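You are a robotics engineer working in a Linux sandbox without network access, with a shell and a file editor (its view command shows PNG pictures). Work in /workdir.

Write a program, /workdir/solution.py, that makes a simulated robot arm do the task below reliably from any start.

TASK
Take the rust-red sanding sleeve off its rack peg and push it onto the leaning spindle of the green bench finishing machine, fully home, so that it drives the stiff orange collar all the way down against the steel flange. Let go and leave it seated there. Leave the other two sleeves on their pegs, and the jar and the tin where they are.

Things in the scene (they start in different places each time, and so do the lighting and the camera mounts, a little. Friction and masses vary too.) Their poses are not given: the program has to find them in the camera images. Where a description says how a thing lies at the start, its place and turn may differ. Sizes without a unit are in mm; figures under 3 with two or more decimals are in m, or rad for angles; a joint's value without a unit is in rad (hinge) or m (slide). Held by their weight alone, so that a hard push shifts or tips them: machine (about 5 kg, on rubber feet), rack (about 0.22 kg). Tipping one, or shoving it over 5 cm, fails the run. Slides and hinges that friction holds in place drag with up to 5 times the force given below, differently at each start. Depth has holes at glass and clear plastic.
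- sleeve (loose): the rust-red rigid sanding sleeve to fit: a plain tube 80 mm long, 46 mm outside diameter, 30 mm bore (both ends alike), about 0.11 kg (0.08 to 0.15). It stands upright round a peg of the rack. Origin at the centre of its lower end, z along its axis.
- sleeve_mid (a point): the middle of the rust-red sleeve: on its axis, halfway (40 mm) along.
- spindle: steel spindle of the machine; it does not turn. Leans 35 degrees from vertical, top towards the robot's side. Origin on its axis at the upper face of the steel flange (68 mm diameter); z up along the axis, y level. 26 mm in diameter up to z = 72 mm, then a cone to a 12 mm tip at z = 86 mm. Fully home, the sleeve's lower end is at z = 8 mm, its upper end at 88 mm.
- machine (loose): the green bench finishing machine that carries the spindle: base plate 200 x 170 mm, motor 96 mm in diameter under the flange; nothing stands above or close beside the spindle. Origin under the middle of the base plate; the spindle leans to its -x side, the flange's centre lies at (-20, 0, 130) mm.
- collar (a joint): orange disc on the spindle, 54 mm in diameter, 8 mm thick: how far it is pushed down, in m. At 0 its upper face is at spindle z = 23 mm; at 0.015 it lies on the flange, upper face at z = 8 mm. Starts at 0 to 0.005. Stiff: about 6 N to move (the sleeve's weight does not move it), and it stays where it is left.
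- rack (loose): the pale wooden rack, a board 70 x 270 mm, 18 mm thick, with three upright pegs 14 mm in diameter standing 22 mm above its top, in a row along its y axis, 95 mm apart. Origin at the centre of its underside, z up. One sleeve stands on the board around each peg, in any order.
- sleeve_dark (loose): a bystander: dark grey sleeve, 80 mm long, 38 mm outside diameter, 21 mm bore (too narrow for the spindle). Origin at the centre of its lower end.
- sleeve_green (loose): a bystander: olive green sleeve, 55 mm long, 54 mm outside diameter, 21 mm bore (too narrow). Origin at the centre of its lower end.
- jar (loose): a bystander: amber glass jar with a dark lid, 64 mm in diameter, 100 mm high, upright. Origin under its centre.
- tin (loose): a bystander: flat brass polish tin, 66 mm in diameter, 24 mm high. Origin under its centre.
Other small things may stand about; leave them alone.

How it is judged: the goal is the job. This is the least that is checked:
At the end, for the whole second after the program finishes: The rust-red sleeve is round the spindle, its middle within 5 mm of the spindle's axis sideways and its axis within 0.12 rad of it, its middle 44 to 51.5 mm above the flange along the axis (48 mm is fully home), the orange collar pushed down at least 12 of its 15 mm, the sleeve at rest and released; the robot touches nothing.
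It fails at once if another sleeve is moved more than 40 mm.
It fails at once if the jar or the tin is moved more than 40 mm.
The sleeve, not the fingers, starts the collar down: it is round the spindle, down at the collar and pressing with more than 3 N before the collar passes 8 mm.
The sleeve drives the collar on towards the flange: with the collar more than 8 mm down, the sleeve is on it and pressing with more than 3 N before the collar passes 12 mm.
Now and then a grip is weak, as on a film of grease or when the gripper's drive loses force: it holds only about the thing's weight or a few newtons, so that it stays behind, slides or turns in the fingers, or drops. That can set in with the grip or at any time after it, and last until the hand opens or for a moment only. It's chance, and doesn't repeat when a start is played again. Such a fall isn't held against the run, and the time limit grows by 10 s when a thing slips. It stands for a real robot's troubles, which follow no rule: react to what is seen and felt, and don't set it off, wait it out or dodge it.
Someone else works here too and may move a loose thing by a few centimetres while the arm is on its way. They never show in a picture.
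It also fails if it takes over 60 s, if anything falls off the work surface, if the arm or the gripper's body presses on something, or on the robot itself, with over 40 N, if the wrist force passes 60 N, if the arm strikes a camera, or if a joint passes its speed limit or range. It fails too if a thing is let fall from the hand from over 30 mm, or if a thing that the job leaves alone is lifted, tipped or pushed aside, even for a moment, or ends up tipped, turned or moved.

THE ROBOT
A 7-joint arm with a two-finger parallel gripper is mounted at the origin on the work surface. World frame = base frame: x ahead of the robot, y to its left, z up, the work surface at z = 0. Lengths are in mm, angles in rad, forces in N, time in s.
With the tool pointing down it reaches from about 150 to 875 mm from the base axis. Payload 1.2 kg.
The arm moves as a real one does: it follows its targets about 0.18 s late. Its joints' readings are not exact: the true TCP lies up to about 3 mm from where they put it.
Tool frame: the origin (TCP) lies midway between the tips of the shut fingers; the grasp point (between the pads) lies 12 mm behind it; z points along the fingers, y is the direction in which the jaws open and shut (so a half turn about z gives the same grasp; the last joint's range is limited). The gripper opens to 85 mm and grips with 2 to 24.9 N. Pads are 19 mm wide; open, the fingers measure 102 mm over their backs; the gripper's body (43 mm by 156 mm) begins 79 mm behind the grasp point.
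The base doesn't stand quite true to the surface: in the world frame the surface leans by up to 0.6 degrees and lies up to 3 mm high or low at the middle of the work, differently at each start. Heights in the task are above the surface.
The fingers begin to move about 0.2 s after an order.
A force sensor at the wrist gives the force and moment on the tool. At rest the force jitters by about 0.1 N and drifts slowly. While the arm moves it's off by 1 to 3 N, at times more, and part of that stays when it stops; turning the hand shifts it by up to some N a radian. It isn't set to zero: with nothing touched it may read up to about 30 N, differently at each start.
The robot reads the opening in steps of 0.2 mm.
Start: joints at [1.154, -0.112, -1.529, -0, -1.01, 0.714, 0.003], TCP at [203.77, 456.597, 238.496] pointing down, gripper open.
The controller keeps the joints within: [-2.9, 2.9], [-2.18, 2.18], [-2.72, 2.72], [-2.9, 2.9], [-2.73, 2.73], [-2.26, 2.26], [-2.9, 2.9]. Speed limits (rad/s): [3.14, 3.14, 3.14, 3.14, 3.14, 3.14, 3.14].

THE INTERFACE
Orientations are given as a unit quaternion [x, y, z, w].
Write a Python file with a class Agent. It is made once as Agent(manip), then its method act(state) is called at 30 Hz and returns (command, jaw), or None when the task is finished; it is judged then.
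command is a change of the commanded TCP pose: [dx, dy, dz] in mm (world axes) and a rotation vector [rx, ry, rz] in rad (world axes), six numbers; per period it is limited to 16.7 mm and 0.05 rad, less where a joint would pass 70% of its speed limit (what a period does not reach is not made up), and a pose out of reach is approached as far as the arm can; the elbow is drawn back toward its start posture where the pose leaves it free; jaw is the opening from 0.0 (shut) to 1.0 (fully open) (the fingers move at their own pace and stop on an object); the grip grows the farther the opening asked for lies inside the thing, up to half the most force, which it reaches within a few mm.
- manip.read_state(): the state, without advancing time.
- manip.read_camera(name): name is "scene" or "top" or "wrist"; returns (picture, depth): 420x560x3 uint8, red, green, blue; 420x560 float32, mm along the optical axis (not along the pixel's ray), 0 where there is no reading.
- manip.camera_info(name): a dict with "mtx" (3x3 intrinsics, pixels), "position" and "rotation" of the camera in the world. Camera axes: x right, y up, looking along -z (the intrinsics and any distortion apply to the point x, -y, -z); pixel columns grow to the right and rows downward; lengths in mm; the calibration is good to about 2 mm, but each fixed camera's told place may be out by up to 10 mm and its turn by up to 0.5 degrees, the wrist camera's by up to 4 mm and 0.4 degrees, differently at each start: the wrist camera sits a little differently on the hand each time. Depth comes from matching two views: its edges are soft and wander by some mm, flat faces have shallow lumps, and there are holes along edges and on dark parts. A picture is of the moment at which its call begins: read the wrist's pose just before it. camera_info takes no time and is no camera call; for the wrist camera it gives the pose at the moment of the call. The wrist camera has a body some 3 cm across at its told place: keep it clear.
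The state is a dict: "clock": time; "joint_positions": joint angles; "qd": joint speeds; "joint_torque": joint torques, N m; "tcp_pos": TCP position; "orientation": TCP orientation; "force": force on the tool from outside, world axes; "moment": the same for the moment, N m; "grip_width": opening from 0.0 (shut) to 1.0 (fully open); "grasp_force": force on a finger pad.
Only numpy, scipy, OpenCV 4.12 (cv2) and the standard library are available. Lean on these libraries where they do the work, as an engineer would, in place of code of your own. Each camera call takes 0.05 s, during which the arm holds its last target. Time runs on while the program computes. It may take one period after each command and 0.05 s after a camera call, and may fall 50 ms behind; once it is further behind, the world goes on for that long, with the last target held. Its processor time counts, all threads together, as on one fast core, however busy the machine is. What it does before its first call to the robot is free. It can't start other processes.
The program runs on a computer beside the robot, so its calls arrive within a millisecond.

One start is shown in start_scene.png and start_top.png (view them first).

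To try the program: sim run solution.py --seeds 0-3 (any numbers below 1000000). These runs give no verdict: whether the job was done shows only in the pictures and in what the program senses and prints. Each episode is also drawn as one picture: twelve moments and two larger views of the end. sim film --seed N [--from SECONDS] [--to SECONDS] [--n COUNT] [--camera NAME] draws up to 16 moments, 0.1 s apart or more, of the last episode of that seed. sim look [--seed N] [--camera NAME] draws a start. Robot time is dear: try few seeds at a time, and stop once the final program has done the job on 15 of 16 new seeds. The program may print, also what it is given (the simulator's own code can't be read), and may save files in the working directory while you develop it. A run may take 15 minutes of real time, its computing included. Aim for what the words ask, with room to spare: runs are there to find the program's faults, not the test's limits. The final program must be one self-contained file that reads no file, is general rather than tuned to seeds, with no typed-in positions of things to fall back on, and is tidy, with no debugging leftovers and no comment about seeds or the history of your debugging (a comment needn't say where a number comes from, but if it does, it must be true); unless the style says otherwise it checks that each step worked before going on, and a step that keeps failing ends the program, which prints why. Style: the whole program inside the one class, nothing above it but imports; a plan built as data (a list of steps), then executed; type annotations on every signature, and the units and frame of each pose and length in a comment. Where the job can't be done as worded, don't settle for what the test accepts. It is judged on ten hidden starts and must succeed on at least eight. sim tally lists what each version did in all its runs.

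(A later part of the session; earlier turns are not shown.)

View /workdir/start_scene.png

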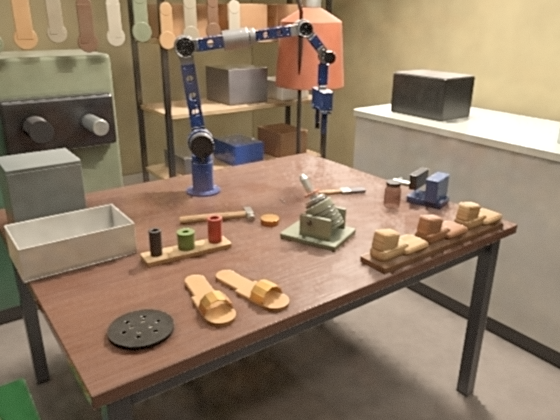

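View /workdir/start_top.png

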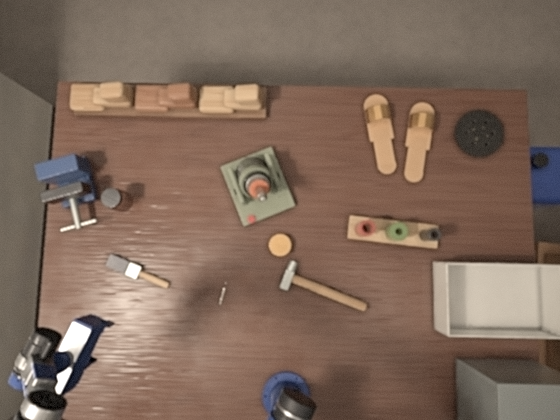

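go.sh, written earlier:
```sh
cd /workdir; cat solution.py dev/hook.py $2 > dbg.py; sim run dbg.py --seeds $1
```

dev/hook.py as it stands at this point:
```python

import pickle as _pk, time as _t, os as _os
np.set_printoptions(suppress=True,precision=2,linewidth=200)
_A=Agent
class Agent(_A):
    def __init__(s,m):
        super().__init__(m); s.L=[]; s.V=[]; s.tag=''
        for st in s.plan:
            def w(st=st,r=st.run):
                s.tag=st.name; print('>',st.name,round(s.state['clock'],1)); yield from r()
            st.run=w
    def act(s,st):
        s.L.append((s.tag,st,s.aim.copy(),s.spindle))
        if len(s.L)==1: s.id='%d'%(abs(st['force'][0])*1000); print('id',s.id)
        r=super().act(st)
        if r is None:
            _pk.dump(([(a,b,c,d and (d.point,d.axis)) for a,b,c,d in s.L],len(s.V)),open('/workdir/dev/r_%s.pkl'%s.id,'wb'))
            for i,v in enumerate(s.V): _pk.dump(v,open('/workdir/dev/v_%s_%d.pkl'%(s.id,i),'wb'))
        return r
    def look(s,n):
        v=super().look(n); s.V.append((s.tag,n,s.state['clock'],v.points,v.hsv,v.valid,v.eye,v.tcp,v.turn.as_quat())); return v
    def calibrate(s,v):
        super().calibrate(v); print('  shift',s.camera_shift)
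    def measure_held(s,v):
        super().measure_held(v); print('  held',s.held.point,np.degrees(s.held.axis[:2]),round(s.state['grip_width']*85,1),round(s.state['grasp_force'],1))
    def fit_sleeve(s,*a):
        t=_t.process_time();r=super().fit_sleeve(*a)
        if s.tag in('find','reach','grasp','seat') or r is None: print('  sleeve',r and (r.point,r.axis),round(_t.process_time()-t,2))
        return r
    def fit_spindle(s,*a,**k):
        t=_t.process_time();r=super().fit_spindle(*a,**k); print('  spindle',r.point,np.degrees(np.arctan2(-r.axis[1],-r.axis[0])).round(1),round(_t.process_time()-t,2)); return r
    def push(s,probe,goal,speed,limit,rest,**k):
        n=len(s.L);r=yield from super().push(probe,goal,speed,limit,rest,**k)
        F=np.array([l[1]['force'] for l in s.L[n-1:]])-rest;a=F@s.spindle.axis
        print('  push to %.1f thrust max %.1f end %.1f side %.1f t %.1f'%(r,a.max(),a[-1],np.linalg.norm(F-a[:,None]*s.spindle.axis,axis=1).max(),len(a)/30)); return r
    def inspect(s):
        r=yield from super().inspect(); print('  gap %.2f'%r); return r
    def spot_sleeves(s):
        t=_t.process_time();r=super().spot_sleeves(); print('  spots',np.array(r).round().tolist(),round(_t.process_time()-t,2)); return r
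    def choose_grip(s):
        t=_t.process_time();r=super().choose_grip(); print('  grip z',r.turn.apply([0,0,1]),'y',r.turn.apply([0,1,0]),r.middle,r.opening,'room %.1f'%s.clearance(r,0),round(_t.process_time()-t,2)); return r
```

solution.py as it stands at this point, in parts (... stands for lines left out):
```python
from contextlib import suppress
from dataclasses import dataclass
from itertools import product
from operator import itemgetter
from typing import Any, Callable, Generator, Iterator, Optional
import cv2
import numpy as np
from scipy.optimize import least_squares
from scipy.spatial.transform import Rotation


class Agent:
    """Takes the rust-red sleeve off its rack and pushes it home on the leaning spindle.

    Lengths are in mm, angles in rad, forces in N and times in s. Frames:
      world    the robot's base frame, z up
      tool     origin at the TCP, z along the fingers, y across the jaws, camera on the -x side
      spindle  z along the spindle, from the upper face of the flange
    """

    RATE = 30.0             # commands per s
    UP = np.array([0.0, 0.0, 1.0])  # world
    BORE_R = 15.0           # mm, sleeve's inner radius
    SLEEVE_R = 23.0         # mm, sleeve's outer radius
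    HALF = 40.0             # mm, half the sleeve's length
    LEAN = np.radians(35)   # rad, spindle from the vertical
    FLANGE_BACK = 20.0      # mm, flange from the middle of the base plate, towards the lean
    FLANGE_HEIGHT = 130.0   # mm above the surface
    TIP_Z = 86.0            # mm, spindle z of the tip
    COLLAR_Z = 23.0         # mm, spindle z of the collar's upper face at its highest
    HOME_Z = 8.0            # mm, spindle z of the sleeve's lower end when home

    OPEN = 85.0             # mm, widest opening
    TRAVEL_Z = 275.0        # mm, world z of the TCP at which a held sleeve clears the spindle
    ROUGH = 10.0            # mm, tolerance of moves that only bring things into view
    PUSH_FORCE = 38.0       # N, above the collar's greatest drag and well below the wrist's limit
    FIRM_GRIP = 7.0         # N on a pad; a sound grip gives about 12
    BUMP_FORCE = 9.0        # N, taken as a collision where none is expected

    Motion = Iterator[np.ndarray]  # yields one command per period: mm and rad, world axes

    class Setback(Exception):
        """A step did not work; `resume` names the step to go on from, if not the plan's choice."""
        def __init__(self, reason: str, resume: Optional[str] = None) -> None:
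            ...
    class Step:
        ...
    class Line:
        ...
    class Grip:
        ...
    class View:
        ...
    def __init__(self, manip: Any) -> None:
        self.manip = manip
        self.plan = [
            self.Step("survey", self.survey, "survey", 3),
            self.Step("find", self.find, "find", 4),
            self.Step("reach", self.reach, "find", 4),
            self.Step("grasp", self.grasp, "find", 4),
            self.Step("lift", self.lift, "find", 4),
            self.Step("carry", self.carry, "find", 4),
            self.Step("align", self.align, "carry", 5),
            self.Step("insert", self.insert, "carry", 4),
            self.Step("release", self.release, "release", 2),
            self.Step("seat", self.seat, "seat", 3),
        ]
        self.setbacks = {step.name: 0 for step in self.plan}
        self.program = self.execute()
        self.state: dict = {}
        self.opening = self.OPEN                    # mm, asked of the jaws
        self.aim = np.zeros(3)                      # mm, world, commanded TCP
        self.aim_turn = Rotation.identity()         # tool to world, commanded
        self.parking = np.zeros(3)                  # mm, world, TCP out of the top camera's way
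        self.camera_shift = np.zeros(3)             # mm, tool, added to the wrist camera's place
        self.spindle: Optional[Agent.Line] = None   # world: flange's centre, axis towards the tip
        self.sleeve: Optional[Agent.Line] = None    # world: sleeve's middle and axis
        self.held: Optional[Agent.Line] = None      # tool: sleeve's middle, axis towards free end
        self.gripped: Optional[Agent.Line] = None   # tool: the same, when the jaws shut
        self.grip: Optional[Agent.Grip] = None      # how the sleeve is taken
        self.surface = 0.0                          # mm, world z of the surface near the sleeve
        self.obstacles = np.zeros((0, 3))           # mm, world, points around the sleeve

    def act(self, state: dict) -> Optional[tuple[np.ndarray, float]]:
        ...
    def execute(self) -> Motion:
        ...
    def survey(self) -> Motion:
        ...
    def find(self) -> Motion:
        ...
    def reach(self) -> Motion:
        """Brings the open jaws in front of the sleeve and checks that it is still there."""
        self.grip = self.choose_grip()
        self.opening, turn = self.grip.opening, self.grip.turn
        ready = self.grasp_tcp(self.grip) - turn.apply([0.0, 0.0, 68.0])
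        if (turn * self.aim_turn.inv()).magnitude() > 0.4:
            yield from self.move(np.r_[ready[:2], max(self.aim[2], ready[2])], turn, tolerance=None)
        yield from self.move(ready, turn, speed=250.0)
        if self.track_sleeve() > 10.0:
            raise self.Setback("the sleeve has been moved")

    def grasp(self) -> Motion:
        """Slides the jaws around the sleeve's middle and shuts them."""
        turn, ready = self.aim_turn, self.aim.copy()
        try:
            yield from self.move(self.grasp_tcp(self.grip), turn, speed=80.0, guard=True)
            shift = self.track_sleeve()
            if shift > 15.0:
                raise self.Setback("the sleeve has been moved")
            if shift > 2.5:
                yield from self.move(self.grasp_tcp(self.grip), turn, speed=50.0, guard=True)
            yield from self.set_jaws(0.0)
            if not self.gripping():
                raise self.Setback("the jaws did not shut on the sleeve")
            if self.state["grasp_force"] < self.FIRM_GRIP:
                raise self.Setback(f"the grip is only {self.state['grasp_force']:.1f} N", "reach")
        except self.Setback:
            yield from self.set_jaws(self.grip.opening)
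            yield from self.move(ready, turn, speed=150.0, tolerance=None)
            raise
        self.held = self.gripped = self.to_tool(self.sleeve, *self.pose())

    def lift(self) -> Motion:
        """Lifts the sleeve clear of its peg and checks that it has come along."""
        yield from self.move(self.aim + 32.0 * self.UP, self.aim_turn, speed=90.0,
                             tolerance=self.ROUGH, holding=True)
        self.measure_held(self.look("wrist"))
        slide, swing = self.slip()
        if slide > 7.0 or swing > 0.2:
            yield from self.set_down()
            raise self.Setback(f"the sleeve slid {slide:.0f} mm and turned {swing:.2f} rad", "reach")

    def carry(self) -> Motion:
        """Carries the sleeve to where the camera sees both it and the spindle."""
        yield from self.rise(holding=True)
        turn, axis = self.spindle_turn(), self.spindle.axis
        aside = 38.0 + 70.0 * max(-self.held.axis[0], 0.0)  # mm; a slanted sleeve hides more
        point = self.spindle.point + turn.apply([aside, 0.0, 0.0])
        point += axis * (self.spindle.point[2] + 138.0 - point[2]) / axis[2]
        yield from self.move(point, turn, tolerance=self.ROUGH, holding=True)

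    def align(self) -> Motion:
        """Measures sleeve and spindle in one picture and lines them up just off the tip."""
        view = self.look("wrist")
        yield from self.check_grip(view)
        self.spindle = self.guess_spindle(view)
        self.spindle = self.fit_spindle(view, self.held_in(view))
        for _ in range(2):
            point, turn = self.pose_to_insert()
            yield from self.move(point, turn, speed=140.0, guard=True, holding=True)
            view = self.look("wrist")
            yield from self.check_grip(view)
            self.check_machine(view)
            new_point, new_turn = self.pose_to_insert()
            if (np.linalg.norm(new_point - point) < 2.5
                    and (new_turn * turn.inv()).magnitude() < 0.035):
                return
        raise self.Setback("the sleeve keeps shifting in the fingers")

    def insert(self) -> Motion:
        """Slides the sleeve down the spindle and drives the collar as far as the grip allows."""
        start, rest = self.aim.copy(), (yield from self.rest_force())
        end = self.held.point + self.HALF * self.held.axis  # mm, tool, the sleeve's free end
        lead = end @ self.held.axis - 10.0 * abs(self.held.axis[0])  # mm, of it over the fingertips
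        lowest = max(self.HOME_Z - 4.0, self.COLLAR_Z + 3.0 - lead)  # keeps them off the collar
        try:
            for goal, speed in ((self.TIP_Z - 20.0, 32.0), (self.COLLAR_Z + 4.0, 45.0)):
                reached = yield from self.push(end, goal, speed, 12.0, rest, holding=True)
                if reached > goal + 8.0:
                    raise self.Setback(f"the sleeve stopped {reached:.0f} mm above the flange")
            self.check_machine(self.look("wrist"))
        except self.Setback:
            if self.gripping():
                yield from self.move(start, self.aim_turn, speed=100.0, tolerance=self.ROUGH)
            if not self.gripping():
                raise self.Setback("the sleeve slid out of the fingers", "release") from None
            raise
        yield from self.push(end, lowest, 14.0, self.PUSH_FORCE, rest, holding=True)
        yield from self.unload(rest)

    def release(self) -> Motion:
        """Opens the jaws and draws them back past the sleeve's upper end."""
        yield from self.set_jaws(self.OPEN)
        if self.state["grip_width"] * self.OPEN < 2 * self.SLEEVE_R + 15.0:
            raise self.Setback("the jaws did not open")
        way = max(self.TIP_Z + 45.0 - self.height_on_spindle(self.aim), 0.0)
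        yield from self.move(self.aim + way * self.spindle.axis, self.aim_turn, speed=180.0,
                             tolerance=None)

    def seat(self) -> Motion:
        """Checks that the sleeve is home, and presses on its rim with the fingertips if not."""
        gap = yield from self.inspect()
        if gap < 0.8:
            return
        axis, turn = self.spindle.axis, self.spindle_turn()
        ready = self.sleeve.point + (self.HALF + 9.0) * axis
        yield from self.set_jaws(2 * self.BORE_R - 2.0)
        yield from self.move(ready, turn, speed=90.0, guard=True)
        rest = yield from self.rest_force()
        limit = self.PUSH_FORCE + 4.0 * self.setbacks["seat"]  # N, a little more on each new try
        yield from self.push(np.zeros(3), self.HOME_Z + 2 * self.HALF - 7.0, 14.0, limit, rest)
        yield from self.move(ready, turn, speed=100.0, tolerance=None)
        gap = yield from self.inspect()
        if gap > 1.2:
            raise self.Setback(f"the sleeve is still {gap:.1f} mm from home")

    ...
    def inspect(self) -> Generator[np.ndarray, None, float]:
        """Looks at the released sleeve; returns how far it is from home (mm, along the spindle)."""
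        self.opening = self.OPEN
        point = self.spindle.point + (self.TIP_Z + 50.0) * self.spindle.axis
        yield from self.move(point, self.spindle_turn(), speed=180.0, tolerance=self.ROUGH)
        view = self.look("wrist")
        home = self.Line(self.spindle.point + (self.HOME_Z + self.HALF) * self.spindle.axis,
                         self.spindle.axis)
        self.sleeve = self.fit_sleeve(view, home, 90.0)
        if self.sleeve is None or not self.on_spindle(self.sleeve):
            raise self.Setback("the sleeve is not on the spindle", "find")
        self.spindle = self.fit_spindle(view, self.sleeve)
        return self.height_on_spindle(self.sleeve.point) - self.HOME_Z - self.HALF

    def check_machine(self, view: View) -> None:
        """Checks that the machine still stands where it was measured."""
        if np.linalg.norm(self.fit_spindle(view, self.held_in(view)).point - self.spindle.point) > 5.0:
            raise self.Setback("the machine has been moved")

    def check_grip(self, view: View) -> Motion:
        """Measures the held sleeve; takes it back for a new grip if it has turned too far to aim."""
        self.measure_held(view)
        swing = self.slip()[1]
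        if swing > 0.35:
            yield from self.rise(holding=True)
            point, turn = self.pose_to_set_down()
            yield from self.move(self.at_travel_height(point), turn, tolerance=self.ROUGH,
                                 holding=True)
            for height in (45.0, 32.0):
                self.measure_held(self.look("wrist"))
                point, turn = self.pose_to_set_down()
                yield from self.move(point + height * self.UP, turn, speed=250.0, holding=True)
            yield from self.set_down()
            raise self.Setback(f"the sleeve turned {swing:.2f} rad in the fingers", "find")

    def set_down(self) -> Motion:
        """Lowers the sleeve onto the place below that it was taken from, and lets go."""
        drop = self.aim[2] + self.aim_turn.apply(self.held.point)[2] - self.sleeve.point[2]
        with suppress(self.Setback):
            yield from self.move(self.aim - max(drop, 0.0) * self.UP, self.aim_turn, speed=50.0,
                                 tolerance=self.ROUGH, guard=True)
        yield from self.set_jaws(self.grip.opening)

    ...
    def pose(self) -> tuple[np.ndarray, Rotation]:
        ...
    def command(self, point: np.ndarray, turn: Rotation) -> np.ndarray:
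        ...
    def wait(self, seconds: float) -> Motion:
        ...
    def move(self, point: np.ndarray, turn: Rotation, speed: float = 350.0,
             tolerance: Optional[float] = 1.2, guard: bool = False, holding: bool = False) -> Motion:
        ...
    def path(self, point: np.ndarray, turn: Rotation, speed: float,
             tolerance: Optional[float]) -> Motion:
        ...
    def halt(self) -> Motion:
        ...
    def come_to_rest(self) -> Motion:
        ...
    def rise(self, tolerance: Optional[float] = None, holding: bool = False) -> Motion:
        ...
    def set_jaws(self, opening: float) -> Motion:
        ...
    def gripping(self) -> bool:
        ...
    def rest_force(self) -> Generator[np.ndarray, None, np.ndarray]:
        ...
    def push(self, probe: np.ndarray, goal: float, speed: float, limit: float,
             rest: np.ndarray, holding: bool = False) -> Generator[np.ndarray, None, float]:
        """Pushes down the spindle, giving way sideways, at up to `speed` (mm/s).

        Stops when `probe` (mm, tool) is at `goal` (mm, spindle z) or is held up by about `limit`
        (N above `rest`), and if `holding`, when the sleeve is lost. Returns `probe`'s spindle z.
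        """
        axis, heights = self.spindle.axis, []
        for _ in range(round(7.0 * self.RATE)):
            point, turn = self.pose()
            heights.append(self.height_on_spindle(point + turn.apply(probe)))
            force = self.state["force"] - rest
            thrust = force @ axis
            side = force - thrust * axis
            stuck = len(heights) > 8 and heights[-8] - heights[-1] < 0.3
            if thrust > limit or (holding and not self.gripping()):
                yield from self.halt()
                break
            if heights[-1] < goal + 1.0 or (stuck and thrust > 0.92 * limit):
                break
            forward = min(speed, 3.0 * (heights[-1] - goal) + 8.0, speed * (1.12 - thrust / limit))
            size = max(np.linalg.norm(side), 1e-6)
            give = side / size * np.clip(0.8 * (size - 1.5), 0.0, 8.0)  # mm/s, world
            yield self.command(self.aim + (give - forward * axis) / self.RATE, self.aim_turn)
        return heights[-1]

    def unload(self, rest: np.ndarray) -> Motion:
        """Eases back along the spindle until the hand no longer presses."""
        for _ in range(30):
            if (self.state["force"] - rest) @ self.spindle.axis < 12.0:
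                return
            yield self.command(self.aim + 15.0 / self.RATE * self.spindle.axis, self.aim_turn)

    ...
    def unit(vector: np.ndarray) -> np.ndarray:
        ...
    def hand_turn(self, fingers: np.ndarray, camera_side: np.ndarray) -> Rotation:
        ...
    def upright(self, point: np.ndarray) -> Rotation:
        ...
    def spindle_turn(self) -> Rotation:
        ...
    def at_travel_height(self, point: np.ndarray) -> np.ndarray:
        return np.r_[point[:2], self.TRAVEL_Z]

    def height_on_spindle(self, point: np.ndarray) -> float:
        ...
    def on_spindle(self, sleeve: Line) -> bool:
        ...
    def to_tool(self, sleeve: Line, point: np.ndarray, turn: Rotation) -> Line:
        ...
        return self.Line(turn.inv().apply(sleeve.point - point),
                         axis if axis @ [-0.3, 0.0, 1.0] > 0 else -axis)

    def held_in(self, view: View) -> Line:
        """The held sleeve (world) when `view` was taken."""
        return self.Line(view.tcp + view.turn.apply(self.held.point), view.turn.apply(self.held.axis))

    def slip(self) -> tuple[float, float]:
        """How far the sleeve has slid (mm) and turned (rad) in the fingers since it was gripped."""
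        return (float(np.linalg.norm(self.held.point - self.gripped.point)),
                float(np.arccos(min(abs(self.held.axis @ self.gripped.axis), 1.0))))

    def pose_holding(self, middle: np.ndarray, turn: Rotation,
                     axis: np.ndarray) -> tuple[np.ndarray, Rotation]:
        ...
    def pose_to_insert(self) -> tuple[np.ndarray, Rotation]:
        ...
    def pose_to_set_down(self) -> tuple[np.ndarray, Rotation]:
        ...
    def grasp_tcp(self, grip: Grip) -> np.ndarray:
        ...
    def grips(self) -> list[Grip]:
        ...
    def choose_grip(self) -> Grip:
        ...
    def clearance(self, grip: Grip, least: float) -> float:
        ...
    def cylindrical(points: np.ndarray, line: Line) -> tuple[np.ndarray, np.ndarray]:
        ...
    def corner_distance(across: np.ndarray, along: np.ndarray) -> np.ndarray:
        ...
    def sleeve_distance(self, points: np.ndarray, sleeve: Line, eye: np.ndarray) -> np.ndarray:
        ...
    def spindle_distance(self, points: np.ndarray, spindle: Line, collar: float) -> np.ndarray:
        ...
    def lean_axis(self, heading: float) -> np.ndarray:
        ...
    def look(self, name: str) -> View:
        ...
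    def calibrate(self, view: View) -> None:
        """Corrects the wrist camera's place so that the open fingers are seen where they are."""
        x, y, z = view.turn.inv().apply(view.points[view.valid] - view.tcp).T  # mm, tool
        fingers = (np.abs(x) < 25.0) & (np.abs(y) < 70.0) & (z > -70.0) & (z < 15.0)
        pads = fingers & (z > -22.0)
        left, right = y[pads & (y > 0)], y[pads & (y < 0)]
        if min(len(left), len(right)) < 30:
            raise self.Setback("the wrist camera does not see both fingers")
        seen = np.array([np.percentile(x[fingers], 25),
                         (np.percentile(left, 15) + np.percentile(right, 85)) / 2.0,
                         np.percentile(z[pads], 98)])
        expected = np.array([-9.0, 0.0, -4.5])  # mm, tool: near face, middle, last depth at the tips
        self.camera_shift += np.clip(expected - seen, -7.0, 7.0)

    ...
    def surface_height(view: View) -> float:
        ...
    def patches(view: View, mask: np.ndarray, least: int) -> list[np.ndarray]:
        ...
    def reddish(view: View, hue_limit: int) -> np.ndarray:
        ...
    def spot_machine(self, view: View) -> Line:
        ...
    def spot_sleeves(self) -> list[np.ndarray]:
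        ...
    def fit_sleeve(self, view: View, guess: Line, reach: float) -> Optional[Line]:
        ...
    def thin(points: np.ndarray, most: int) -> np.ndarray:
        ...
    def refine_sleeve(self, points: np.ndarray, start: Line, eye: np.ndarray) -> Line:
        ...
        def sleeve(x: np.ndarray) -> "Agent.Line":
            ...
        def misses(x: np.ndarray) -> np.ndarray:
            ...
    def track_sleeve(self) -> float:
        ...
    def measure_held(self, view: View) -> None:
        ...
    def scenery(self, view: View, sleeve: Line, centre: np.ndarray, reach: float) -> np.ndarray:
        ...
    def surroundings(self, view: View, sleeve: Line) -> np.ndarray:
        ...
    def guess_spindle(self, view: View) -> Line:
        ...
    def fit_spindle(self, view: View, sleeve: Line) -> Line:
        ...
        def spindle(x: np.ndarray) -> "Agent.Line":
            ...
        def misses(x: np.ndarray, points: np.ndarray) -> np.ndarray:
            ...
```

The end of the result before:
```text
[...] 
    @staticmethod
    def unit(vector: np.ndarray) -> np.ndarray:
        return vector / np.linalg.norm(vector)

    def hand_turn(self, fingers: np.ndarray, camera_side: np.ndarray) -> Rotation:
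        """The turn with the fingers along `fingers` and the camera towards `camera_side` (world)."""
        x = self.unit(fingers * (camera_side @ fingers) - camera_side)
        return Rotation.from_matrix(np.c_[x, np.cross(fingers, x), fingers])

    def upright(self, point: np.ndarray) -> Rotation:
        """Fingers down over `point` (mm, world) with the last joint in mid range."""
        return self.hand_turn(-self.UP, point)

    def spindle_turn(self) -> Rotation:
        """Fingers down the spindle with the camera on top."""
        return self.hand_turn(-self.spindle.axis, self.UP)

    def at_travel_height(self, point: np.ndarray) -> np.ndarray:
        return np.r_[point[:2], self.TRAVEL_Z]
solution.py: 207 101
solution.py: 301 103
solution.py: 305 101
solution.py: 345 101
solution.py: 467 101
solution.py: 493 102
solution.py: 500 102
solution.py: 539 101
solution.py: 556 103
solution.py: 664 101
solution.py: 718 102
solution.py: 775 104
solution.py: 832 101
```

```bash
cd /workdir; python3 - <<'E'
exec(open('dev/ed.py').read())
between("    def insert(self)","    def release(self)",'''    def insert(self) -> Motion:
        """Slides the sleeve down the spindle as far as the collar."""
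        start = self.aim.copy()  # mm, world
        self.unloaded = yield from self.rest_force()
        stages = ((self.TIP_Z - 20.0, 32.0), (self.COLLAR_Z + 4.0, 45.0))  # mm spindle z, mm/s
        try:
            for goal, speed in stages:
                height = yield from self.push(self.free_end(), goal, speed, self.JAM_FORCE, True)
                if height > goal + 8.0:
                    raise self.Setback(f"the sleeve stopped {height:.0f} mm above the flange")
            view = self.look("wrist")
            self.measure_held(view)
            self.check_machine(view)
            if not self.on_spindle(self.held_in(view)):
                raise self.Setback("the sleeve is not round the spindle")
        except self.Setback:
            if self.gripping():
                yield from self.move(start, self.aim_turn, speed=100.0, tolerance=self.ROUGH)
            if not self.gripping():
                raise self.Setback("the sleeve slid out of the fingers", "release") from None
            raise

    def drive(self) -> Motion:
        """Drives the collar down with the sleeve as far as the grip allows; `seat` checks it."""
        end = self.free_end()
        lead = end @ self.held.axis - 10.0 * abs(self.held.axis[0])  # mm, end ahead of fingertips
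        goal = max(self.HOME_Z - 4.0, self.COLLAR_Z + 3.0 - lead)    # mm, spindle z; fingers clear
        yield from self.push(end, goal, 14.0, self.PUSH_FORCE, True)
        yield from self.unload()

''')
rep('''            self.Step("release",''','''            self.Step("drive", self.drive, "release", 2),
            self.Step("release",''')
rep('''        rest = yield from self.rest_force()
        limit''','''        self.unloaded = yield from self.rest_force()
        limit''')
rep("14.0, limit, rest)","14.0, limit, False)")
rep('''             rest: np.ndarray, holding: bool = False) -> Gen''','''             holding: bool) -> Gen''')
rep("(N above `rest`), and if `holding`, when the sleeve is lost. Returns `probe`'s spindle z.","(N), and if `holding`, when the sleeve is lost. Returns `probe`'s spindle z (mm).")
rep('force = self.state["force"] - rest\n','force = self.state["force"] - self.unloaded\n')
rep('''    def unload(self, rest: np.ndarray) -> Motion:
        """Eases back along the spindle until the hand no longer presses."""''','''    def unload(self) -> Motion:
        """Eases back along the spindle until the hand presses only lightly."""''')
rep('(self.state["force"] - rest) @ self.spindle.axis < 12.0','(self.state["force"] - self.unloaded) @ self.spindle.axis < self.JAM_FORCE')
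rep("    FIRM_GRIP =","    JAM_FORCE = 12.0        # N, taken as a jam while the sleeve should slide freely\n    FIRM_GRIP =")
rep('''        self.camera_shift = np''','''        self.unloaded = np.zeros(3)                 # N, world, wrist reading before a push
        self.camera_shift = np''')
rep('''    def slip(self)''','''    def free_end(self) -> np.ndarray:
        """The centre of the held sleeve's leading end (mm, tool)."""
        return self.held.point + self.HALF * self.held.axis

    def slip(self)''')
rep('''        return self.height_on_spindle(self.sleeve.point) - self.HOME_Z - self.HALF
''','''        gap = self.height_on_spindle(self.sleeve.point) - self.HOME_Z - self.HALF
        print(f"{self.state['clock']:.1f} s: the sleeve is {gap:.1f} mm from home")
        return gap
''')
rep("turn.apply([0.0, 0.0, 68.0])","turn.apply([0.0, 0.0, 68.0])  # mm, world")
rep("turn, ready = self.aim_turn, self.aim.copy()","turn, ready = self.aim_turn, self.aim.copy()  # tool to world; mm, world")
rep("            shift = self.track_sleeve()\n","            shift = self.track_sleeve()  # mm\n")
rep("        slide, swing = self.slip()\n","        slide, swing = self.slip()  # mm, rad\n")
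rep('''f"the sleeve slid {slide:.0f} mm and turned {swing:.2f} rad"''','''f"the sleeve slid {slide:.0f} mm, turned {swing:.2f} rad"''')
rep("self.move(self.aim + 32.0 * self.UP,","self.move(self.aim + self.LIFT * self.UP,")
rep("for height in (45.0, 32.0):","for height in (self.LIFT + 15.0, self.LIFT):  # mm above where it was found")
rep("    ROUGH =","    LIFT = 32.0             # mm, rise that takes the sleeve clear of its peg\n    ROUGH =")
rep('''        point = self.spindle.point + turn.apply([aside, 0.0, 0.0])
        point += axis * (self.spindle.point[2] + 138.0 - point[2]) / axis[2]
''','''        level = self.spindle.point[2] + 138.0               # mm, world z of the TCP
        point = self.spindle.point + turn.apply([aside, 0.0, 0.0])  # mm, world
        point += axis * (level - point[2]) / axis[2]
''')
rep("self.height_on_spindle(self.aim), 0.0)","self.height_on_spindle(self.aim), 0.0)  # mm, along the spindle")
rep("(self.HALF + 9.0) * axis","(self.HALF + 9.0) * axis  # mm, world, just off the rim")
rep("(self.TIP_Z + 50.0) * self.spindle.axis","(self.TIP_Z + 50.0) * self.spindle.axis  # mm, world")
rep('''        if np.linalg.norm(self.fit_spindle(view, self.held_in(view)).point - self.spindle.point) > 5.0:''','''        spindle = self.fit_spindle(view, self.held_in(view))
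        if np.linalg.norm(spindle.point - self.spindle.point) > 5.0:  # mm''')
rep("takes it back for a new grip if it has turned too far to aim.","takes it back for a new grip if it has turned too far.")
rep("        swing = self.slip()[1]\n","        swing = self.slip()[1]  # rad\n")
rep(" - self.sleeve.point[2]\n"," - self.sleeve.point[2]  # mm\n")
rep('''        return np.r_[point[:2], self.TRAVEL_Z]''','''        """The TCP (mm, world) over `point` (mm, world) at which the hand may travel."""
        return np.r_[point[:2], self.TRAVEL_Z]''')
rep('''    Lengths are in mm, angles in rad, forces in N and times in s. Frames:''','''    Lengths are in mm, angles in rad, forces in N and times in s, also where written as plain
    numbers. A pose is a `point` (the TCP: mm, world) and a `turn` (tool to world). Frames:''')
rep("expected = np.array([-9.0, 0.0, -4.5])  # mm, tool: near face, middle, last depth at the tips","expected = np.array([-9.0, 0.0, -4.5])  # mm, tool: near face, middle, last depth reading")
save()
h=open('dev/hook.py').read()
h=h.replace("def push(s,probe,goal,speed,limit,rest,**k):","def push(s,probe,goal,speed,limit,k):").replace("super().push(probe,goal,speed,limit,rest,**k)","super().push(probe,goal,speed,limit,k);rest=s.unloaded")
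open('dev/hook.py','w').write(h)
E
sed -n '500,$p' solution.py
cat > dev/F.py <<'E'
_B=Agent
class Agent(_B):
    def act(s,st):
        r=super().act(st)
        if s.tag=='insert' and not hasattr(s,'t0'): s.t0=st['clock']-.1
        if r and hasattr(s,'t0') and s.t0<st['clock']<s.t0+0.6: return r[0],52/85
        return r
E
bash dev/go.sh 19 dev/F.py | sed 's/array//g'; bash dev/go.sh 15 | sed 's/array//g'
```

```text

    def height_on_spindle(self, point: np.ndarray) -> float:
        """Spindle z (mm) of `point` (mm, world)."""
        return float((point - self.spindle.point) @ self.spindle.axis)

    def on_spindle(self, sleeve: Line) -> bool:
        """Whether `sleeve` (world) is round the spindle."""
        radius, height = self.cylindrical(sleeve.point[None], self.spindle)
        return bool(radius[0] < 15.0 and 30.0 < height[0] < self.TIP_Z + self.HALF
                    and abs(sleeve.axis @ self.spindle.axis) > 0.9)

    def to_tool(self, sleeve: Line, point: np.ndarray, turn: Rotation) -> Line:
        """`sleeve` (world) in the tool frame at `point` and `turn`, its axis towards the free end."""
        axis = turn.inv().apply(sleeve.axis)
        return self.Line(turn.inv().apply(sleeve.point - point),
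                         axis if axis @ [-0.3, 0.0, 1.0] > 0 else -axis)

    def held_in(self, view: View) -> Line:
        """The held sleeve (world) when `view` was taken."""
        return self.Line(view.tcp + view.turn.apply(self.held.point), view.turn.apply(self.held.axis))

    def free_end(self) -> np.ndarray:
        """The centre of the held sleeve's leading end (mm, tool)."""
        return self.held.point + self.HALF * self.held.axis

    def slip(self) -> tuple[float, float]:
        """How far the sleeve has slid (mm) and turned (rad) in the fingers since it was gripped."""
        return (float(np.linalg.norm(self.held.point - self.gripped.point)),
                float(np.arccos(min(abs(self.held.axis @ self.gripped.axis), 1.0))))

    def pose_holding(self, middle: np.ndarray, turn: Rotation,
                     axis: np.ndarray) -> tuple[np.ndarray, Rotation]:
        """The TCP (mm, world) and turn that put the held sleeve at `middle` (mm, world), lying as
        `axis` (tool) would with the hand at `turn`."""
        turn = turn * Rotation.align_vectors([axis], [self.held.axis])[0]
        return middle - turn.apply(self.held.point), turn

    def pose_to_insert(self) -> tuple[np.ndarray, Rotation]:
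        """The TCP (mm, world) and turn that hold the sleeve on the spindle's axis, off the tip."""
        middle = self.spindle.point + (self.TIP_Z + 14.0 + self.HALF) * self.spindle.axis
        return self.pose_holding(middle, self.spindle_turn(), np.array([0.0, 0.0, 1.0]))

    def pose_to_set_down(self) -> tuple[np.ndarray, Rotation]:
        """The TCP (mm, world) and turn that put the sleeve back as it was found."""
        return self.pose_holding(self.sleeve.point, self.grip.turn, self.gripped.axis)

    def grasp_tcp(self, grip: Grip) -> np.ndarray:
        """The TCP (mm, world) at which `grip` takes the sleeve."""
        return self.sleeve.point - grip.turn.apply(grip.middle)

    def grips(self) -> list[Grip]:
        """The ways to take the sleeve, the best first.

        A standing sleeve is taken along its axis. A fallen one is taken at a slant, so that one end
        sticks out ahead of the fingers; leaning the hand sideways, a shallower hold or a narrower
        opening gets the fingers past something that it has rolled against.
        """
        axis = self.sleeve.axis * (1.0 if self.sleeve.axis[2] < 0 else -1.0)
        outward = self.unit(np.r_[self.sleeve.point[:2], 0.0])
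        rated = []  # (cost, grip)
        if axis[2] < -0.8:
            fingers = -self.UP if axis[2] < -0.997 else axis
            for yaw, opening, depth in product(np.radians(np.arange(-90, 91, 15)), (self.OPEN, 62.0),
                                               (10.0, -10.0)):
                side = Rotation.from_rotvec(yaw * self.UP).apply(outward)
                rated.append((abs(yaw) - opening / 10.0 - depth / 5.0,
                              self.Grip(self.hand_turn(fingers, side), np.array([0.0, 0.0, -depth]),
                                        opening)))
        else:
            for free_end, slant, roll, shift, depth, opening in product(
                    (axis, -axis), np.radians([40, 25, 10]), np.radians([0, -10, 10, -20, 20]),
                    (0.0, 18.0, -12.0), (9.0, 4.0), (72.0, 56.0)):
                if free_end @ outward < -0.2:
                    continue
                down = self.unit(free_end * free_end[2] - self.UP)
                down = Rotation.from_rotvec(roll * free_end).apply(down)
                turn = self.hand_turn(np.sin(slant) * free_end + np.cos(slant) * down, free_end)
                middle = turn.inv().apply(shift * free_end) - [0.0, 0.0, depth]
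                rated.append((3.0 * abs(roll) + abs(shift) / 20.0 - 3.0 * slant - depth / 3.0
                              - opening / 30.0 - free_end @ outward, self.Grip(turn, middle, opening)))
        return [grip for _, grip in sorted(rated, key=itemgetter(0))]

    def choose_grip(self) -> Grip:
        """The best grip that leaves the hand room, or else the one that leaves it most."""
        best, most = None, 2.0
        for grip in self.grips():
            room = self.clearance(grip, most)
            if room > most:
                best, most = grip, room
            if room > (12.0 if abs(self.sleeve.axis[2]) > 0.8 else 5.0):
                break
        if best is None:
            raise self.Setback("there is no room for the hand around the sleeve")
        return best

    def clearance(self, grip: Grip, least: float) -> float:
        """Room (mm) around the hand as it comes in and lifts off; cut short once below `least`."""
        point, half = self.grasp_tcp(grip), grip.opening / 2.0
        boxes = np.array([[[-9.5, self.SLEEVE_R, -300], [9.5, half + 9.0, 0]],      # mm, tool: tip
                          [[-9.5, self.SLEEVE_R, -300], [9.5, half + 15.0, -25]],   # finger
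                          [[-22, 0, -300], [22, 82, -83]],                          # body
                          [[-100, 0, -300], [0, 30, -125]]])                        # camera
        upward = grip.turn.inv().apply(self.UP)
        lowest = np.minimum(boxes[:, 0] * upward, boxes[:, 1] * upward)
        lowest[:, 1] = -boxes[:, 1, 1] * abs(upward[1])
        room = point[2] + lowest.sum(axis=1).min() - self.surface
        for height in (0.0, 60.0, 120.0):
            if room <= least or len(self.obstacles) < 3:
                break
            local = grip.turn.inv().apply(self.obstacles - point - height * self.UP)
            local[:, 1] = np.abs(local[:, 1])
            beyond = np.maximum(np.maximum(boxes[:, :1] - local, local - boxes[:, 1:]), 0.0)
            room = min(room, np.partition(np.linalg.norm(beyond, axis=2).min(axis=0), 1)[1])
        return float(room)

    @staticmethod
    def cylindrical(points: np.ndarray, line: Line) -> tuple[np.ndarray, np.ndarray]:
        """Distance from `line` and place along it (mm) of each point."""
        offsets = points - line.point
        heights = offsets @ line.axis
        return np.linalg.norm(offsets - heights[:, None] * line.axis, axis=1), heights

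    @staticmethod
    def corner_distance(across: np.ndarray, along: np.ndarray) -> np.ndarray:
        """Signed distance (mm) to a solid, given how far each point is beyond its side and end."""
        return (np.hypot(np.maximum(across, 0.0), np.maximum(along, 0.0))
                + np.minimum(np.maximum(across, along), 0.0))

    def sleeve_distance(self, points: np.ndarray, sleeve: Line, eye: np.ndarray) -> np.ndarray:
        """Signed distance (mm) of each point to the sleeve's surface as seen from `eye` (mm).

        On the side that faces the eye the bore's wall is hidden, so the tube counts as solid there.
        """
        radius, height = self.cylindrical(points, sleeve)
        outward = points - sleeve.point - height[:, None] * sleeve.axis
        facing = np.sum(outward * (eye - points), axis=1) / (
            (radius + 1e-6) * np.linalg.norm(eye - sleeve.point))
        bore = self.BORE_R * np.clip(1.0 - 4.0 * facing, 0.0, 1.0)
        return self.corner_distance(np.maximum(bore - radius, radius - self.SLEEVE_R),
                                    np.abs(height) - self.HALF)

    def spindle_distance(self, points: np.ndarray, spindle: Line, collar: float) -> np.ndarray:
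        """Signed distance (mm) to the machine's stepped outline, the collar's face at `collar`."""
        radius, height = self.cylindrical(points, spindle)
        cone = (2.0 * (radius - 13.0) + height - 72.0) / np.sqrt(5.0)
        shaft = np.maximum(self.corner_distance(radius - 13.0, height - self.TIP_Z), cone)
        steps = ((27.0, collar), (34.0, 0.0), (40.0, -10.0), (48.0, -20.0))  # mm: radius, spindle z
        return np.minimum.reduce([shaft] + [self.corner_distance(radius - r, height - z)
                                            for r, z in steps])

    def lean_axis(self, heading: float) -> np.ndarray:
        """The spindle's axis (world) when the machine's x axis points at `heading` (rad, world)."""
        return np.array([-np.cos(heading) * np.sin(self.LEAN),
                         -np.sin(heading) * np.sin(self.LEAN), np.cos(self.LEAN)])

    # ------------------------------------------------------------ perception

    def look(self, name: str) -> View:
        """Takes a picture and turns its depth into world points."""
        self.state = self.manip.read_state()
        info = self.manip.camera_info(name)
        picture, depth = self.manip.read_camera(name)
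        tcp, turn = self.pose()
        eye = np.array(info["position"], float)
        valid = depth > 0
        if name == "wrist":
            eye += turn.apply(self.camera_shift)
            valid &= cv2.morphologyEx(depth, cv2.MORPH_GRADIENT, np.ones((3, 3), np.uint8)) < 9.0
        rows, columns = np.indices(depth.shape, dtype=np.float32)
        to_world = (Rotation.from_quat(info["rotation"]).as_matrix() @ np.diag([1.0, -1.0, -1.0])
                    @ np.linalg.inv(info["mtx"]))
        points = cv2.transform(cv2.merge([columns * depth, rows * depth, depth]),
                               np.c_[to_world, eye])
        return self.View(points, cv2.cvtColor(picture, cv2.COLOR_RGB2HSV), valid, eye,
                         info["mtx"][0, 0], tcp, turn)

    def calibrate(self, view: View) -> None:
        """Corrects the wrist camera's place so that the open fingers are seen where they are."""
        x, y, z = view.turn.inv().apply(view.points[view.valid] - view.tcp).T  # mm, tool
        fingers = (np.abs(x) < 25.0) & (np.abs(y) < 70.0) & (z > -70.0) & (z < 15.0)
        pads = fingers & (z > -22.0)
        left, right = y[pads & (y > 0)], y[pads & (y < 0)]
        if min(len(left), len(right)) < 30:
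            raise self.Setback("the wrist camera does not see both fingers")
        seen = np.array([np.percentile(x[fingers], 25),
                         (np.percentile(left, 15) + np.percentile(right, 85)) / 2.0,
                         np.percentile(z[pads], 98)])
        expected = np.array([-9.0, 0.0, -4.5])  # mm, tool: near face, middle, last depth reading
        self.camera_shift += np.clip(expected - seen, -7.0, 7.0)

    @staticmethod
    def surface_height(view: View) -> float:
        """World z (mm) of the work surface in this view."""
        heights = view.points[::4, ::4, 2][view.valid[::4, ::4]]
        heights = heights[np.abs(heights) < 20.0]
        return float(np.median(heights)) if len(heights) else 0.0

    @staticmethod
    def patches(view: View, mask: np.ndarray, least: int) -> list[np.ndarray]:
        """Masks of the valid pixels in each patch of `mask` with `least` pixels, largest first."""
        _, labels, stats, _ = cv2.connectedComponentsWithStats(mask.astype(np.uint8))
        areas = stats[1:, cv2.CC_STAT_AREA]
        return [(labels == index + 1) & view.valid
                for index in np.argsort(-areas)[:8] if areas[index] >= least]

    @staticmethod
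    def reddish(view: View, hue_limit: int) -> np.ndarray:
        """Red pixels, counting those that glare has washed out to pink."""
        hue, saturation, value = cv2.split(view.hsv)
        return (((hue <= hue_limit) | (hue >= 172))
                & (((saturation > 95) & (value > 30)) | ((saturation > 45) & (value > 225))))

    def spot_machine(self, view: View) -> Line:
        """The spindle (world), roughly, from the green base plate in the top view."""
        surface = self.surface_height(view)
        hue, saturation = view.hsv[..., 0], view.hsv[..., 1]
        green = (view.valid & (hue > 19) & (hue < 75) & (saturation > 20) & (saturation < 100)
                 & (view.points[..., 2] > surface + 5.0))
        green = cv2.morphologyEx(green.astype(np.uint8), cv2.MORPH_OPEN, np.ones((2, 2), np.uint8))
        for patch in self.patches(view, green, 700):
            centre, sides, angle = cv2.minAreaRect(view.points[patch][:, :2].copy())
            if abs(max(sides) - 200.0) > 25.0 or abs(min(sides) - 170.0) > 25.0:
                continue
            heading = np.radians(angle + (90.0 if sides[1] > sides[0] else 0.0))
            if self.lean_axis(heading)[:2] @ centre > 0:
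                heading += np.pi
            axis = self.lean_axis(heading)
            flange = centre + self.FLANGE_BACK * self.unit(axis[:2])
            return self.Line(np.r_[flange, surface + self.FLANGE_HEIGHT], axis)
        raise self.Setback("the machine is not to be seen")

    def spot_sleeves(self) -> list[np.ndarray]:
        """Places (mm, world) where any camera sees what may be the sleeve, the reddest first."""
        collar = self.spindle.point + self.COLLAR_Z * self.spindle.axis
        found = []
        for name in ("top", "scene", "wrist"):
            view = self.look(name)
            heights = view.points[..., 2] - self.surface_height(view)
            reach = cv2.magnitude(view.points[..., 0], view.points[..., 1])
            mask = (view.valid & self.reddish(view, 8) & (heights > 28.0) & (heights < 235.0)
                    & (reach > 150.0) & (reach < 875.0))
            mask = cv2.morphologyEx(mask.astype(np.uint8), cv2.MORPH_CLOSE, np.ones((3, 3), np.uint8))
            for patch in self.patches(view, mask, 30):
                points = view.points[patch]
                spot = np.median(points, axis=0).astype(float)
                area = len(points) * (np.linalg.norm(spot - view.eye) / view.focal) ** 2  # mm^2
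                spread = np.percentile(np.linalg.norm(points - spot, axis=1), 85)         # mm
                if (area > 400.0 and 14.0 < spread < 55.0
                        and np.linalg.norm(spot - collar) > 28.0):
                    hue = np.median((view.hsv[patch][:, 0].astype(int) + 20) % 180)
                    found.append((hue - min(area, 2000.0) / 400.0, spot))
        spots = []
        for _, spot in sorted(found, key=itemgetter(0)):
            if all(np.linalg.norm(spot - other) > 70.0 for other in spots):
                spots.append(spot)
        return spots

    def fit_sleeve(self, view: View, guess: Line, reach: float) -> Optional[Line]:
        """The sleeve (world), if there is one within `reach` (mm) of `guess`.

        A tube is fitted to the red points first, then to all that lie on it but the blue fingers',
        since glare and reflections take the colour out of parts of the sleeve.
        """
        surface = self.surface_height(view)
        near = view.valid & (view.points[..., 2] > surface + 10.0)
        near[near] = np.linalg.norm(view.points[near] - guess.point, axis=1) < reach
        patches = self.patches(view, near & self.reddish(view, 6), 40)
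        if not patches:
            return None
        centre = np.median(view.points[patches[0]], axis=0)
        red = view.points[np.any(patches, axis=0)]
        red = self.thin(red[np.linalg.norm(red - centre, axis=1) < 75.0], 500)
        if len(red) < 150 or np.ptp(red, axis=0).max() < 2 * self.BORE_R:
            return None
        warm = view.points[near & ((view.hsv[..., 0] < 25) | (view.hsv[..., 0] > 165)
                                   | (view.hsv[..., 2] > 225))]
        warm = self.thin(warm[np.linalg.norm(warm - centre, axis=1) < 85.0], 2500)
        centroid = red.mean(axis=0)
        behind = centroid + 17.0 * self.unit(centroid - view.eye)
        directions = [guess.axis, *np.linalg.svd(red - centroid, full_matrices=False)[2], self.UP]
        best, best_share = None, 0.7
        for start in [guess] + [self.Line(behind, axis) for axis in directions]:
            sleeve = self.refine_sleeve(red, start, view.eye)
            if sleeve.point[2] < surface + self.BORE_R:
                continue
            share = np.mean(np.abs(self.sleeve_distance(red, sleeve, view.eye)) < 1.6)
            if share > best_share:
                best, best_share = sleeve, share
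            if share > 0.9:
                break
        if best is None:
            return None
        on_tube = warm[np.abs(self.sleeve_distance(warm, best, view.eye)) < 2.5]
        return self.refine_sleeve(self.thin(np.vstack([on_tube, red]), 900), best, view.eye)

    @staticmethod
    def thin(points: np.ndarray, most: int) -> np.ndarray:
        """At most `most` of `points`, evenly picked."""
        return points[np.linspace(0, len(points) - 1, min(len(points), most)).astype(int)].astype(float)

    def refine_sleeve(self, points: np.ndarray, start: Line, eye: np.ndarray) -> Line:
        """The tube nearest `start` through `points`, seen from `eye` (all mm, world)."""
        axis = start.axis * (1.0 if start.axis @ (eye - start.point) > 0 else -1.0)
        radius, height = self.cylindrical(points, self.Line(start.point, axis))
        wall = radius <= max(self.SLEEVE_R + 4.0, np.median(radius))
        far, near = np.percentile(height[wall], [3, 97])
        whole = near - far > 1.7 * self.HALF
        middle = start.point + ((near + far) / 2.0 if whole else near - self.HALF) * axis
        across = np.linalg.svd(axis[None])[2][1:]

        def sleeve(x: np.ndarray) -> "Agent.Line":
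            return self.Line(middle + x[:3], self.unit(axis + x[3:] @ across / self.HALF))

        def misses(x: np.ndarray) -> np.ndarray:
            return self.sleeve_distance(points, sleeve(x), eye)

        x = np.zeros(5)  # mm: shift of the middle in the world, sideways shift of the end
        return sleeve(least_squares(misses, x, loss="cauchy", f_scale=1.5, x_scale=3.0, ftol=1e-4,
                                    max_nfev=30).x)

    def track_sleeve(self) -> float:
        """Measures the loose sleeve again; returns how far it is from where it was (mm)."""
        sleeve = self.fit_sleeve(self.look("wrist"), self.sleeve, 110.0)
        if sleeve is None:
            raise self.Setback("the sleeve is no longer in view", "find")
        shift = float(np.linalg.norm(sleeve.point - self.sleeve.point))
        self.sleeve = sleeve
        return shift

    def measure_held(self, view: View) -> None:
        """Measures how the sleeve lies in the hand."""
        sleeve = self.fit_sleeve(view, self.held_in(view), 100.0)
        if not self.gripping():
            raise self.Setback("the sleeve has dropped", "find")
        if sleeve is None:
            raise self.Setback("the sleeve is felt but not seen in the hand", "carry")
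        self.held = self.to_tool(sleeve, view.tcp, view.turn)

    def scenery(self, view: View, sleeve: Line, centre: np.ndarray, reach: float) -> np.ndarray:
        """Points (mm, world) within `reach` of `centre` that are on neither hand nor `sleeve`."""
        points = view.points[view.valid]
        points = points[np.linalg.norm(points - centre, axis=1) < reach].astype(float)
        x, _, z = view.turn.inv().apply(points - view.tcp).T  # mm, tool
        points = points[(z > 4.0) | ((x < -25.0) & (z > -70.0))]
        return points[self.sleeve_distance(points, sleeve, view.eye) > 4.5]

    def surroundings(self, view: View, sleeve: Line) -> np.ndarray:
        """Points (mm, world), one per 4 mm cell, on the things that stand around the sleeve."""
        points = self.scenery(view, sleeve, sleeve.point, 230.0)
        points = points[points[:, 2] > self.surface + 7.0]
        return points[np.unique(np.round(points / 4.0), axis=0, return_index=True)[1]]

    def guess_spindle(self, view: View) -> Line:
        """The spindle (world), shifted to where its tip stands out in this view."""
        axis = self.spindle.axis
        points = self.scenery(view, self.held_in(view), self.spindle.point + self.TIP_Z * axis, 90.0)
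        points = points[points[:, 2] < self.spindle.point[2] + self.TIP_Z * axis[2] + 18.0]
        if len(points) < 60:
            raise self.Setback("the spindle is not in view")
        heights = points @ axis
        tip = points[heights > np.sort(heights)[-10] - 8.0]
        return self.Line(np.median(tip, axis=0) - (self.TIP_Z - 2.0) * axis, axis)

    def fit_spindle(self, view: View, sleeve: Line) -> Line:
        """The spindle (world) fitted to the view, leaving out `sleeve` (world)."""
        guess = self.spindle
        scenery = self.scenery(view, sleeve, guess.point + 25.0 * guess.axis, 85.0)
        heading = np.arctan2(-guess.axis[1], -guess.axis[0])
        collar = np.clip(self.height_on_spindle(sleeve.point) - self.HALF, self.HOME_Z,
                         self.COLLAR_Z - 2.5)

        def spindle(x: np.ndarray) -> "Agent.Line":
            return self.Line(guess.point + x[:3], self.lean_axis(heading + x[3] / 50.0))

        def misses(x: np.ndarray, points: np.ndarray) -> np.ndarray:
            return np.r_[self.spindle_distance(points, spindle(x), collar + x[4]), x[3:]]

        x = np.zeros(5)  # mm: shift in the world, turn at a radius of 50, shift of the collar
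        for loss in ("soft_l1", "cauchy"):
            radius, height = self.cylindrical(scenery, spindle(x))
            under_collar = (radius < 27.0) & (height < collar + x[4] - 7.0) & (loss == "cauchy")
            points = self.thin(scenery[(radius < 52.0) & (height > -26.0) & ~under_collar], 1200)
            if len(points) < 250:
                raise self.Setback("too little of the machine is in view")
            fit = least_squares(misses, x, args=(points,), loss=loss, x_scale=3.0, ftol=1e-4,
                                max_nfev=25)
            x = fit.x
        if np.mean(np.abs(fit.fun) < 2.0) < 0.75:
            raise self.Setback("the view does not match the spindle")
        return spindle(x)
seed 19: stopped at 70.00 s: out of time (70.0 s)
  peaks (forces smoothed over 0.04 s; joint_speed as a share of its limit): {'wrist_N': 22.15, 'joint_speed': 0.64}
  printed:
    id 3859
    > survey 0.0
      shift [-0.8  -0.31  0.65]
    > find 0.1
      spots [[500.0, -327.0, 67.0]] 0.12
      sleeve (([ 496.38, -323.81,   56.3 ]), ([-0.02,  0.  ,  1.  ])) 0.09
    > reach 5.5
      grip z [ 0.  0. -1.] y [0.55 0.84 0.  ] [  0.   0. -10.] 85.0 room 23.4 0.03
      sleeve (([ 495.46, -324.2 ,   56.52]), ([-0.01, -0.  ,  1.  ])) 0.05
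    > grasp 7.9
      sleeve (([ 495.08, -324.13,   56.58]), ([-0.01, -0.  ,  1.  ])) 0.06
    > lift 10.7
      held [  0.49   0.   -10.35] [-0.4   0.61] 46.6 12.4
    > carry 11.6
    > align 15.5
      held [ 5.7  -0.06 -9.51] [-0.16  0.2 ] 44.9 12.4
      spindle [509.2  143.99 131.28] -5.8 0.06
      held [ 5.67 -0.07 -9.47] [-0.21  0.11] 44.9 12.4
      spindle [509.97 144.46 131.43] -5.5 0.1
    > insert 16.8
      push to 83.6 thrust max 1.2 end 0.1 side 0.9 t 0.8
    17.7 s, insert: the sleeve slid out of the fingers
    > release 17.7
    > seat 19.0
      sleeve None 0.01
    19.8 s, seat: the sleeve is not on the spindle
    > find 19.8
      spots [[268.0, 163.0, 42.0]] 0.11
      sleeve (([278.51, 172.2 ,  22.02]), ([ 0.99, -0.14,  0.01])) 0.14
    > reach 22.3
      grip z [ 0.65 -0.09 -0.76] y [ 0.14  0.99 -0.  ] [  9.19   0.   -16.71] 72.0 room 8.7 0.11
      sleeve (([272.39, 171.85,  21.88]), ([-0.99,  0.12, -0.01])) 0.05
    > grasp 26.6
      sleeve (([275.5 , 171.67,  21.89]), ([-0.99,  0.13, -0.01])) 0.06
    > lift 29.8
      held [  3.18  -0.17 -11.51] [-43.73   0.28] 46.6 12.4
    32.6 s, lift: the sleeve slid 8 mm, turned 0.01 rad
    > reach 32.6
      grip z [ 0.64 -0.08 -0.76] y [0.13 0.99 0.  ] [  9.19   0.   -16.71] 72.0 room 6.1 0.09
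      sleeve (([274.91, 170.86,  21.81]), ([-0.99,  0.13, -0.01])) 0.05
    > grasp 33.6
      sleeve (([275.76, 171.07,  21.87]), ([-0.99,  0.13, -0.01])) 0.08
    > lift 35.9
      held [  3.08  -0.15 -11.54] [-43.95  -0.33] 46.6 12.4
    38.7 s, lift: the sleeve slid 7 mm, turned 0.00 rad
    > reach 38.7
      grip z [ 0.64 -0.09 -0.76] y [ 0.13  0.99 -0.  ] [  9.19  -0.   -16.71] 72.0 room 6.5 0.09
      sleeve (([274.87, 170.08,  21.78]), ([-0.99,  0.13, -0.  ])) 0.05
    > grasp 39.7
      sleeve (([272.64, 170.56,  21.84]), ([-0.99,  0.13, -0.01])) 0.08
    > lift 42.0
      held [  3.22  -0.2  -11.71] [-44.03  -0.32] 46.6 12.4
    44.8 s, lift: the sleeve slid 10 mm, turned 0.01 rad
    > reach 44.8
      grip z [ 0.64 -0.09 -0.76] y [ 0.13  0.99 -0.  ] [  9.19  -0.   -16.71] 72.0 room 5.9 0.08
      sleeve (([275.15, 169.17,  21.77]), ([-0.99,  0.13, -0.  ])) 0.06
    > grasp 45.8
      sleeve (([278.17, 169.05,  21.86]), ([-0.99,  0.14, -0.01])) 0.09
    > lift 49.4
      held [  4.09  -0.28 -11.44] [-43.98   0.26] 46.6 12.4
    > carry 50.2
    > align 52.5
      held [  3.32  -0.2  -10.79] [-43.95   0.26] 46.6 12.4
      spindle [509.64 143.29 131.29] -5.9 0.06
      held [  3.73  -0.12 -11.13] [-43.99   0.17] 46.6 12.4
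      spindle [510.24 143.08 131.36] -7.0 0.08
    > insert 57.0
      push to 66.3 thrust max 0.8 end -0.0 side 0.9 t 1.3
      push to 27.3 thrust max 1.6 end 1.2 side 6.0 t 1.0
      held [  3.66   0.01 -11.04] [-43.95   0.3 ] 46.6 12.4
      spindle [510.22 143.84 131.18] -7.0 0.09
    > drive 59.4
      push to 4.9 thrust max 12.8 end 12.3 side 6.0 t 2.0
    > release 61.6
    > seat 63.1
      sleeve (([477.01, 147.95, 175.55]), ([-0.58,  0.06,  0.81])) 0.07
      spindle [510.11 144.78 131.49] -5.8 0.12
    64.8 s: the sleeve is 7.2 mm from home
      gap 7.17
seed 19 drawn, picture: /workdir/pics/film_66_19.png
1 run
seed 15: ran (27.58 s)
  peaks (forces smoothed over 0.04 s; joint_speed as a share of its limit): {'wrist_N': 28.84, 'joint_speed': 0.35}
  printed:
    id 2138
    > survey 0.0
      shift [ 0.96 -1.89  2.35]
    > find 0.1
      spots [[572.0, -323.0, 58.0]] 0.11
      sleeve (([ 556.81, -320.06,   53.57]), ([-0.01, -0.02,  1.  ])) 0.08
    > reach 5.7
      grip z [ 0.  0. -1.] y [0.5  0.87 0.  ] [  0.   0. -10.] 85.0 room 18.0 0.02
      sleeve (([ 557.11, -322.64,   54.08]), ([-0.01, -0.01,  1.  ])) 0.05
    > grasp 7.6
      sleeve (([ 557.27, -323.22,   54.2 ]), ([-0.  , -0.01,  1.  ])) 0.06
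    > lift 10.0
      held [ -0.77  -0.12 -11.21] [0.37 0.65] 45.5 12.4
    > carry 10.8
    > align 15.3
      held [ -0.7   -0.08 -11.28] [0.44 0.78] 45.5 12.4
      spindle [587.42 320.57 129.45] -6.0 0.06
      held [ -0.72  -0.12 -11.25] [0.29 0.81] 45.5 12.4
      spindle [587.67 321.18 129.85] -5.9 0.09
    > insert 18.0
      push to 66.6 thrust max 0.6 end -0.1 side 1.6 t 1.3
      push to 27.1 thrust max 0.8 end -0.7 side 1.0 t 1.0
      held [ -0.7   -0.07 -11.28] [0.29 0.78] 45.5 12.4
      spindle [587.87 320.68 130.03] -6.1 0.08
    > drive 20.4
      push to 4.9 thrust max 29.5 end 25.8 side 6.6 t 3.1
    > release 24.2
    > seat 25.7
      sleeve (([558.9 , 323.27, 168.78]), ([-0.57,  0.06,  0.82])) 0.05
      spindle [587.43 320.87 129.76] -5.8 0.06
    26.2 s: the sleeve is 0.4 mm from home
      gap 0.38
    Done: the sleeve is seated and the hand is clear.
seed 15 drawn, picture: /workdir/pics/film_67_15.png
1 run
```

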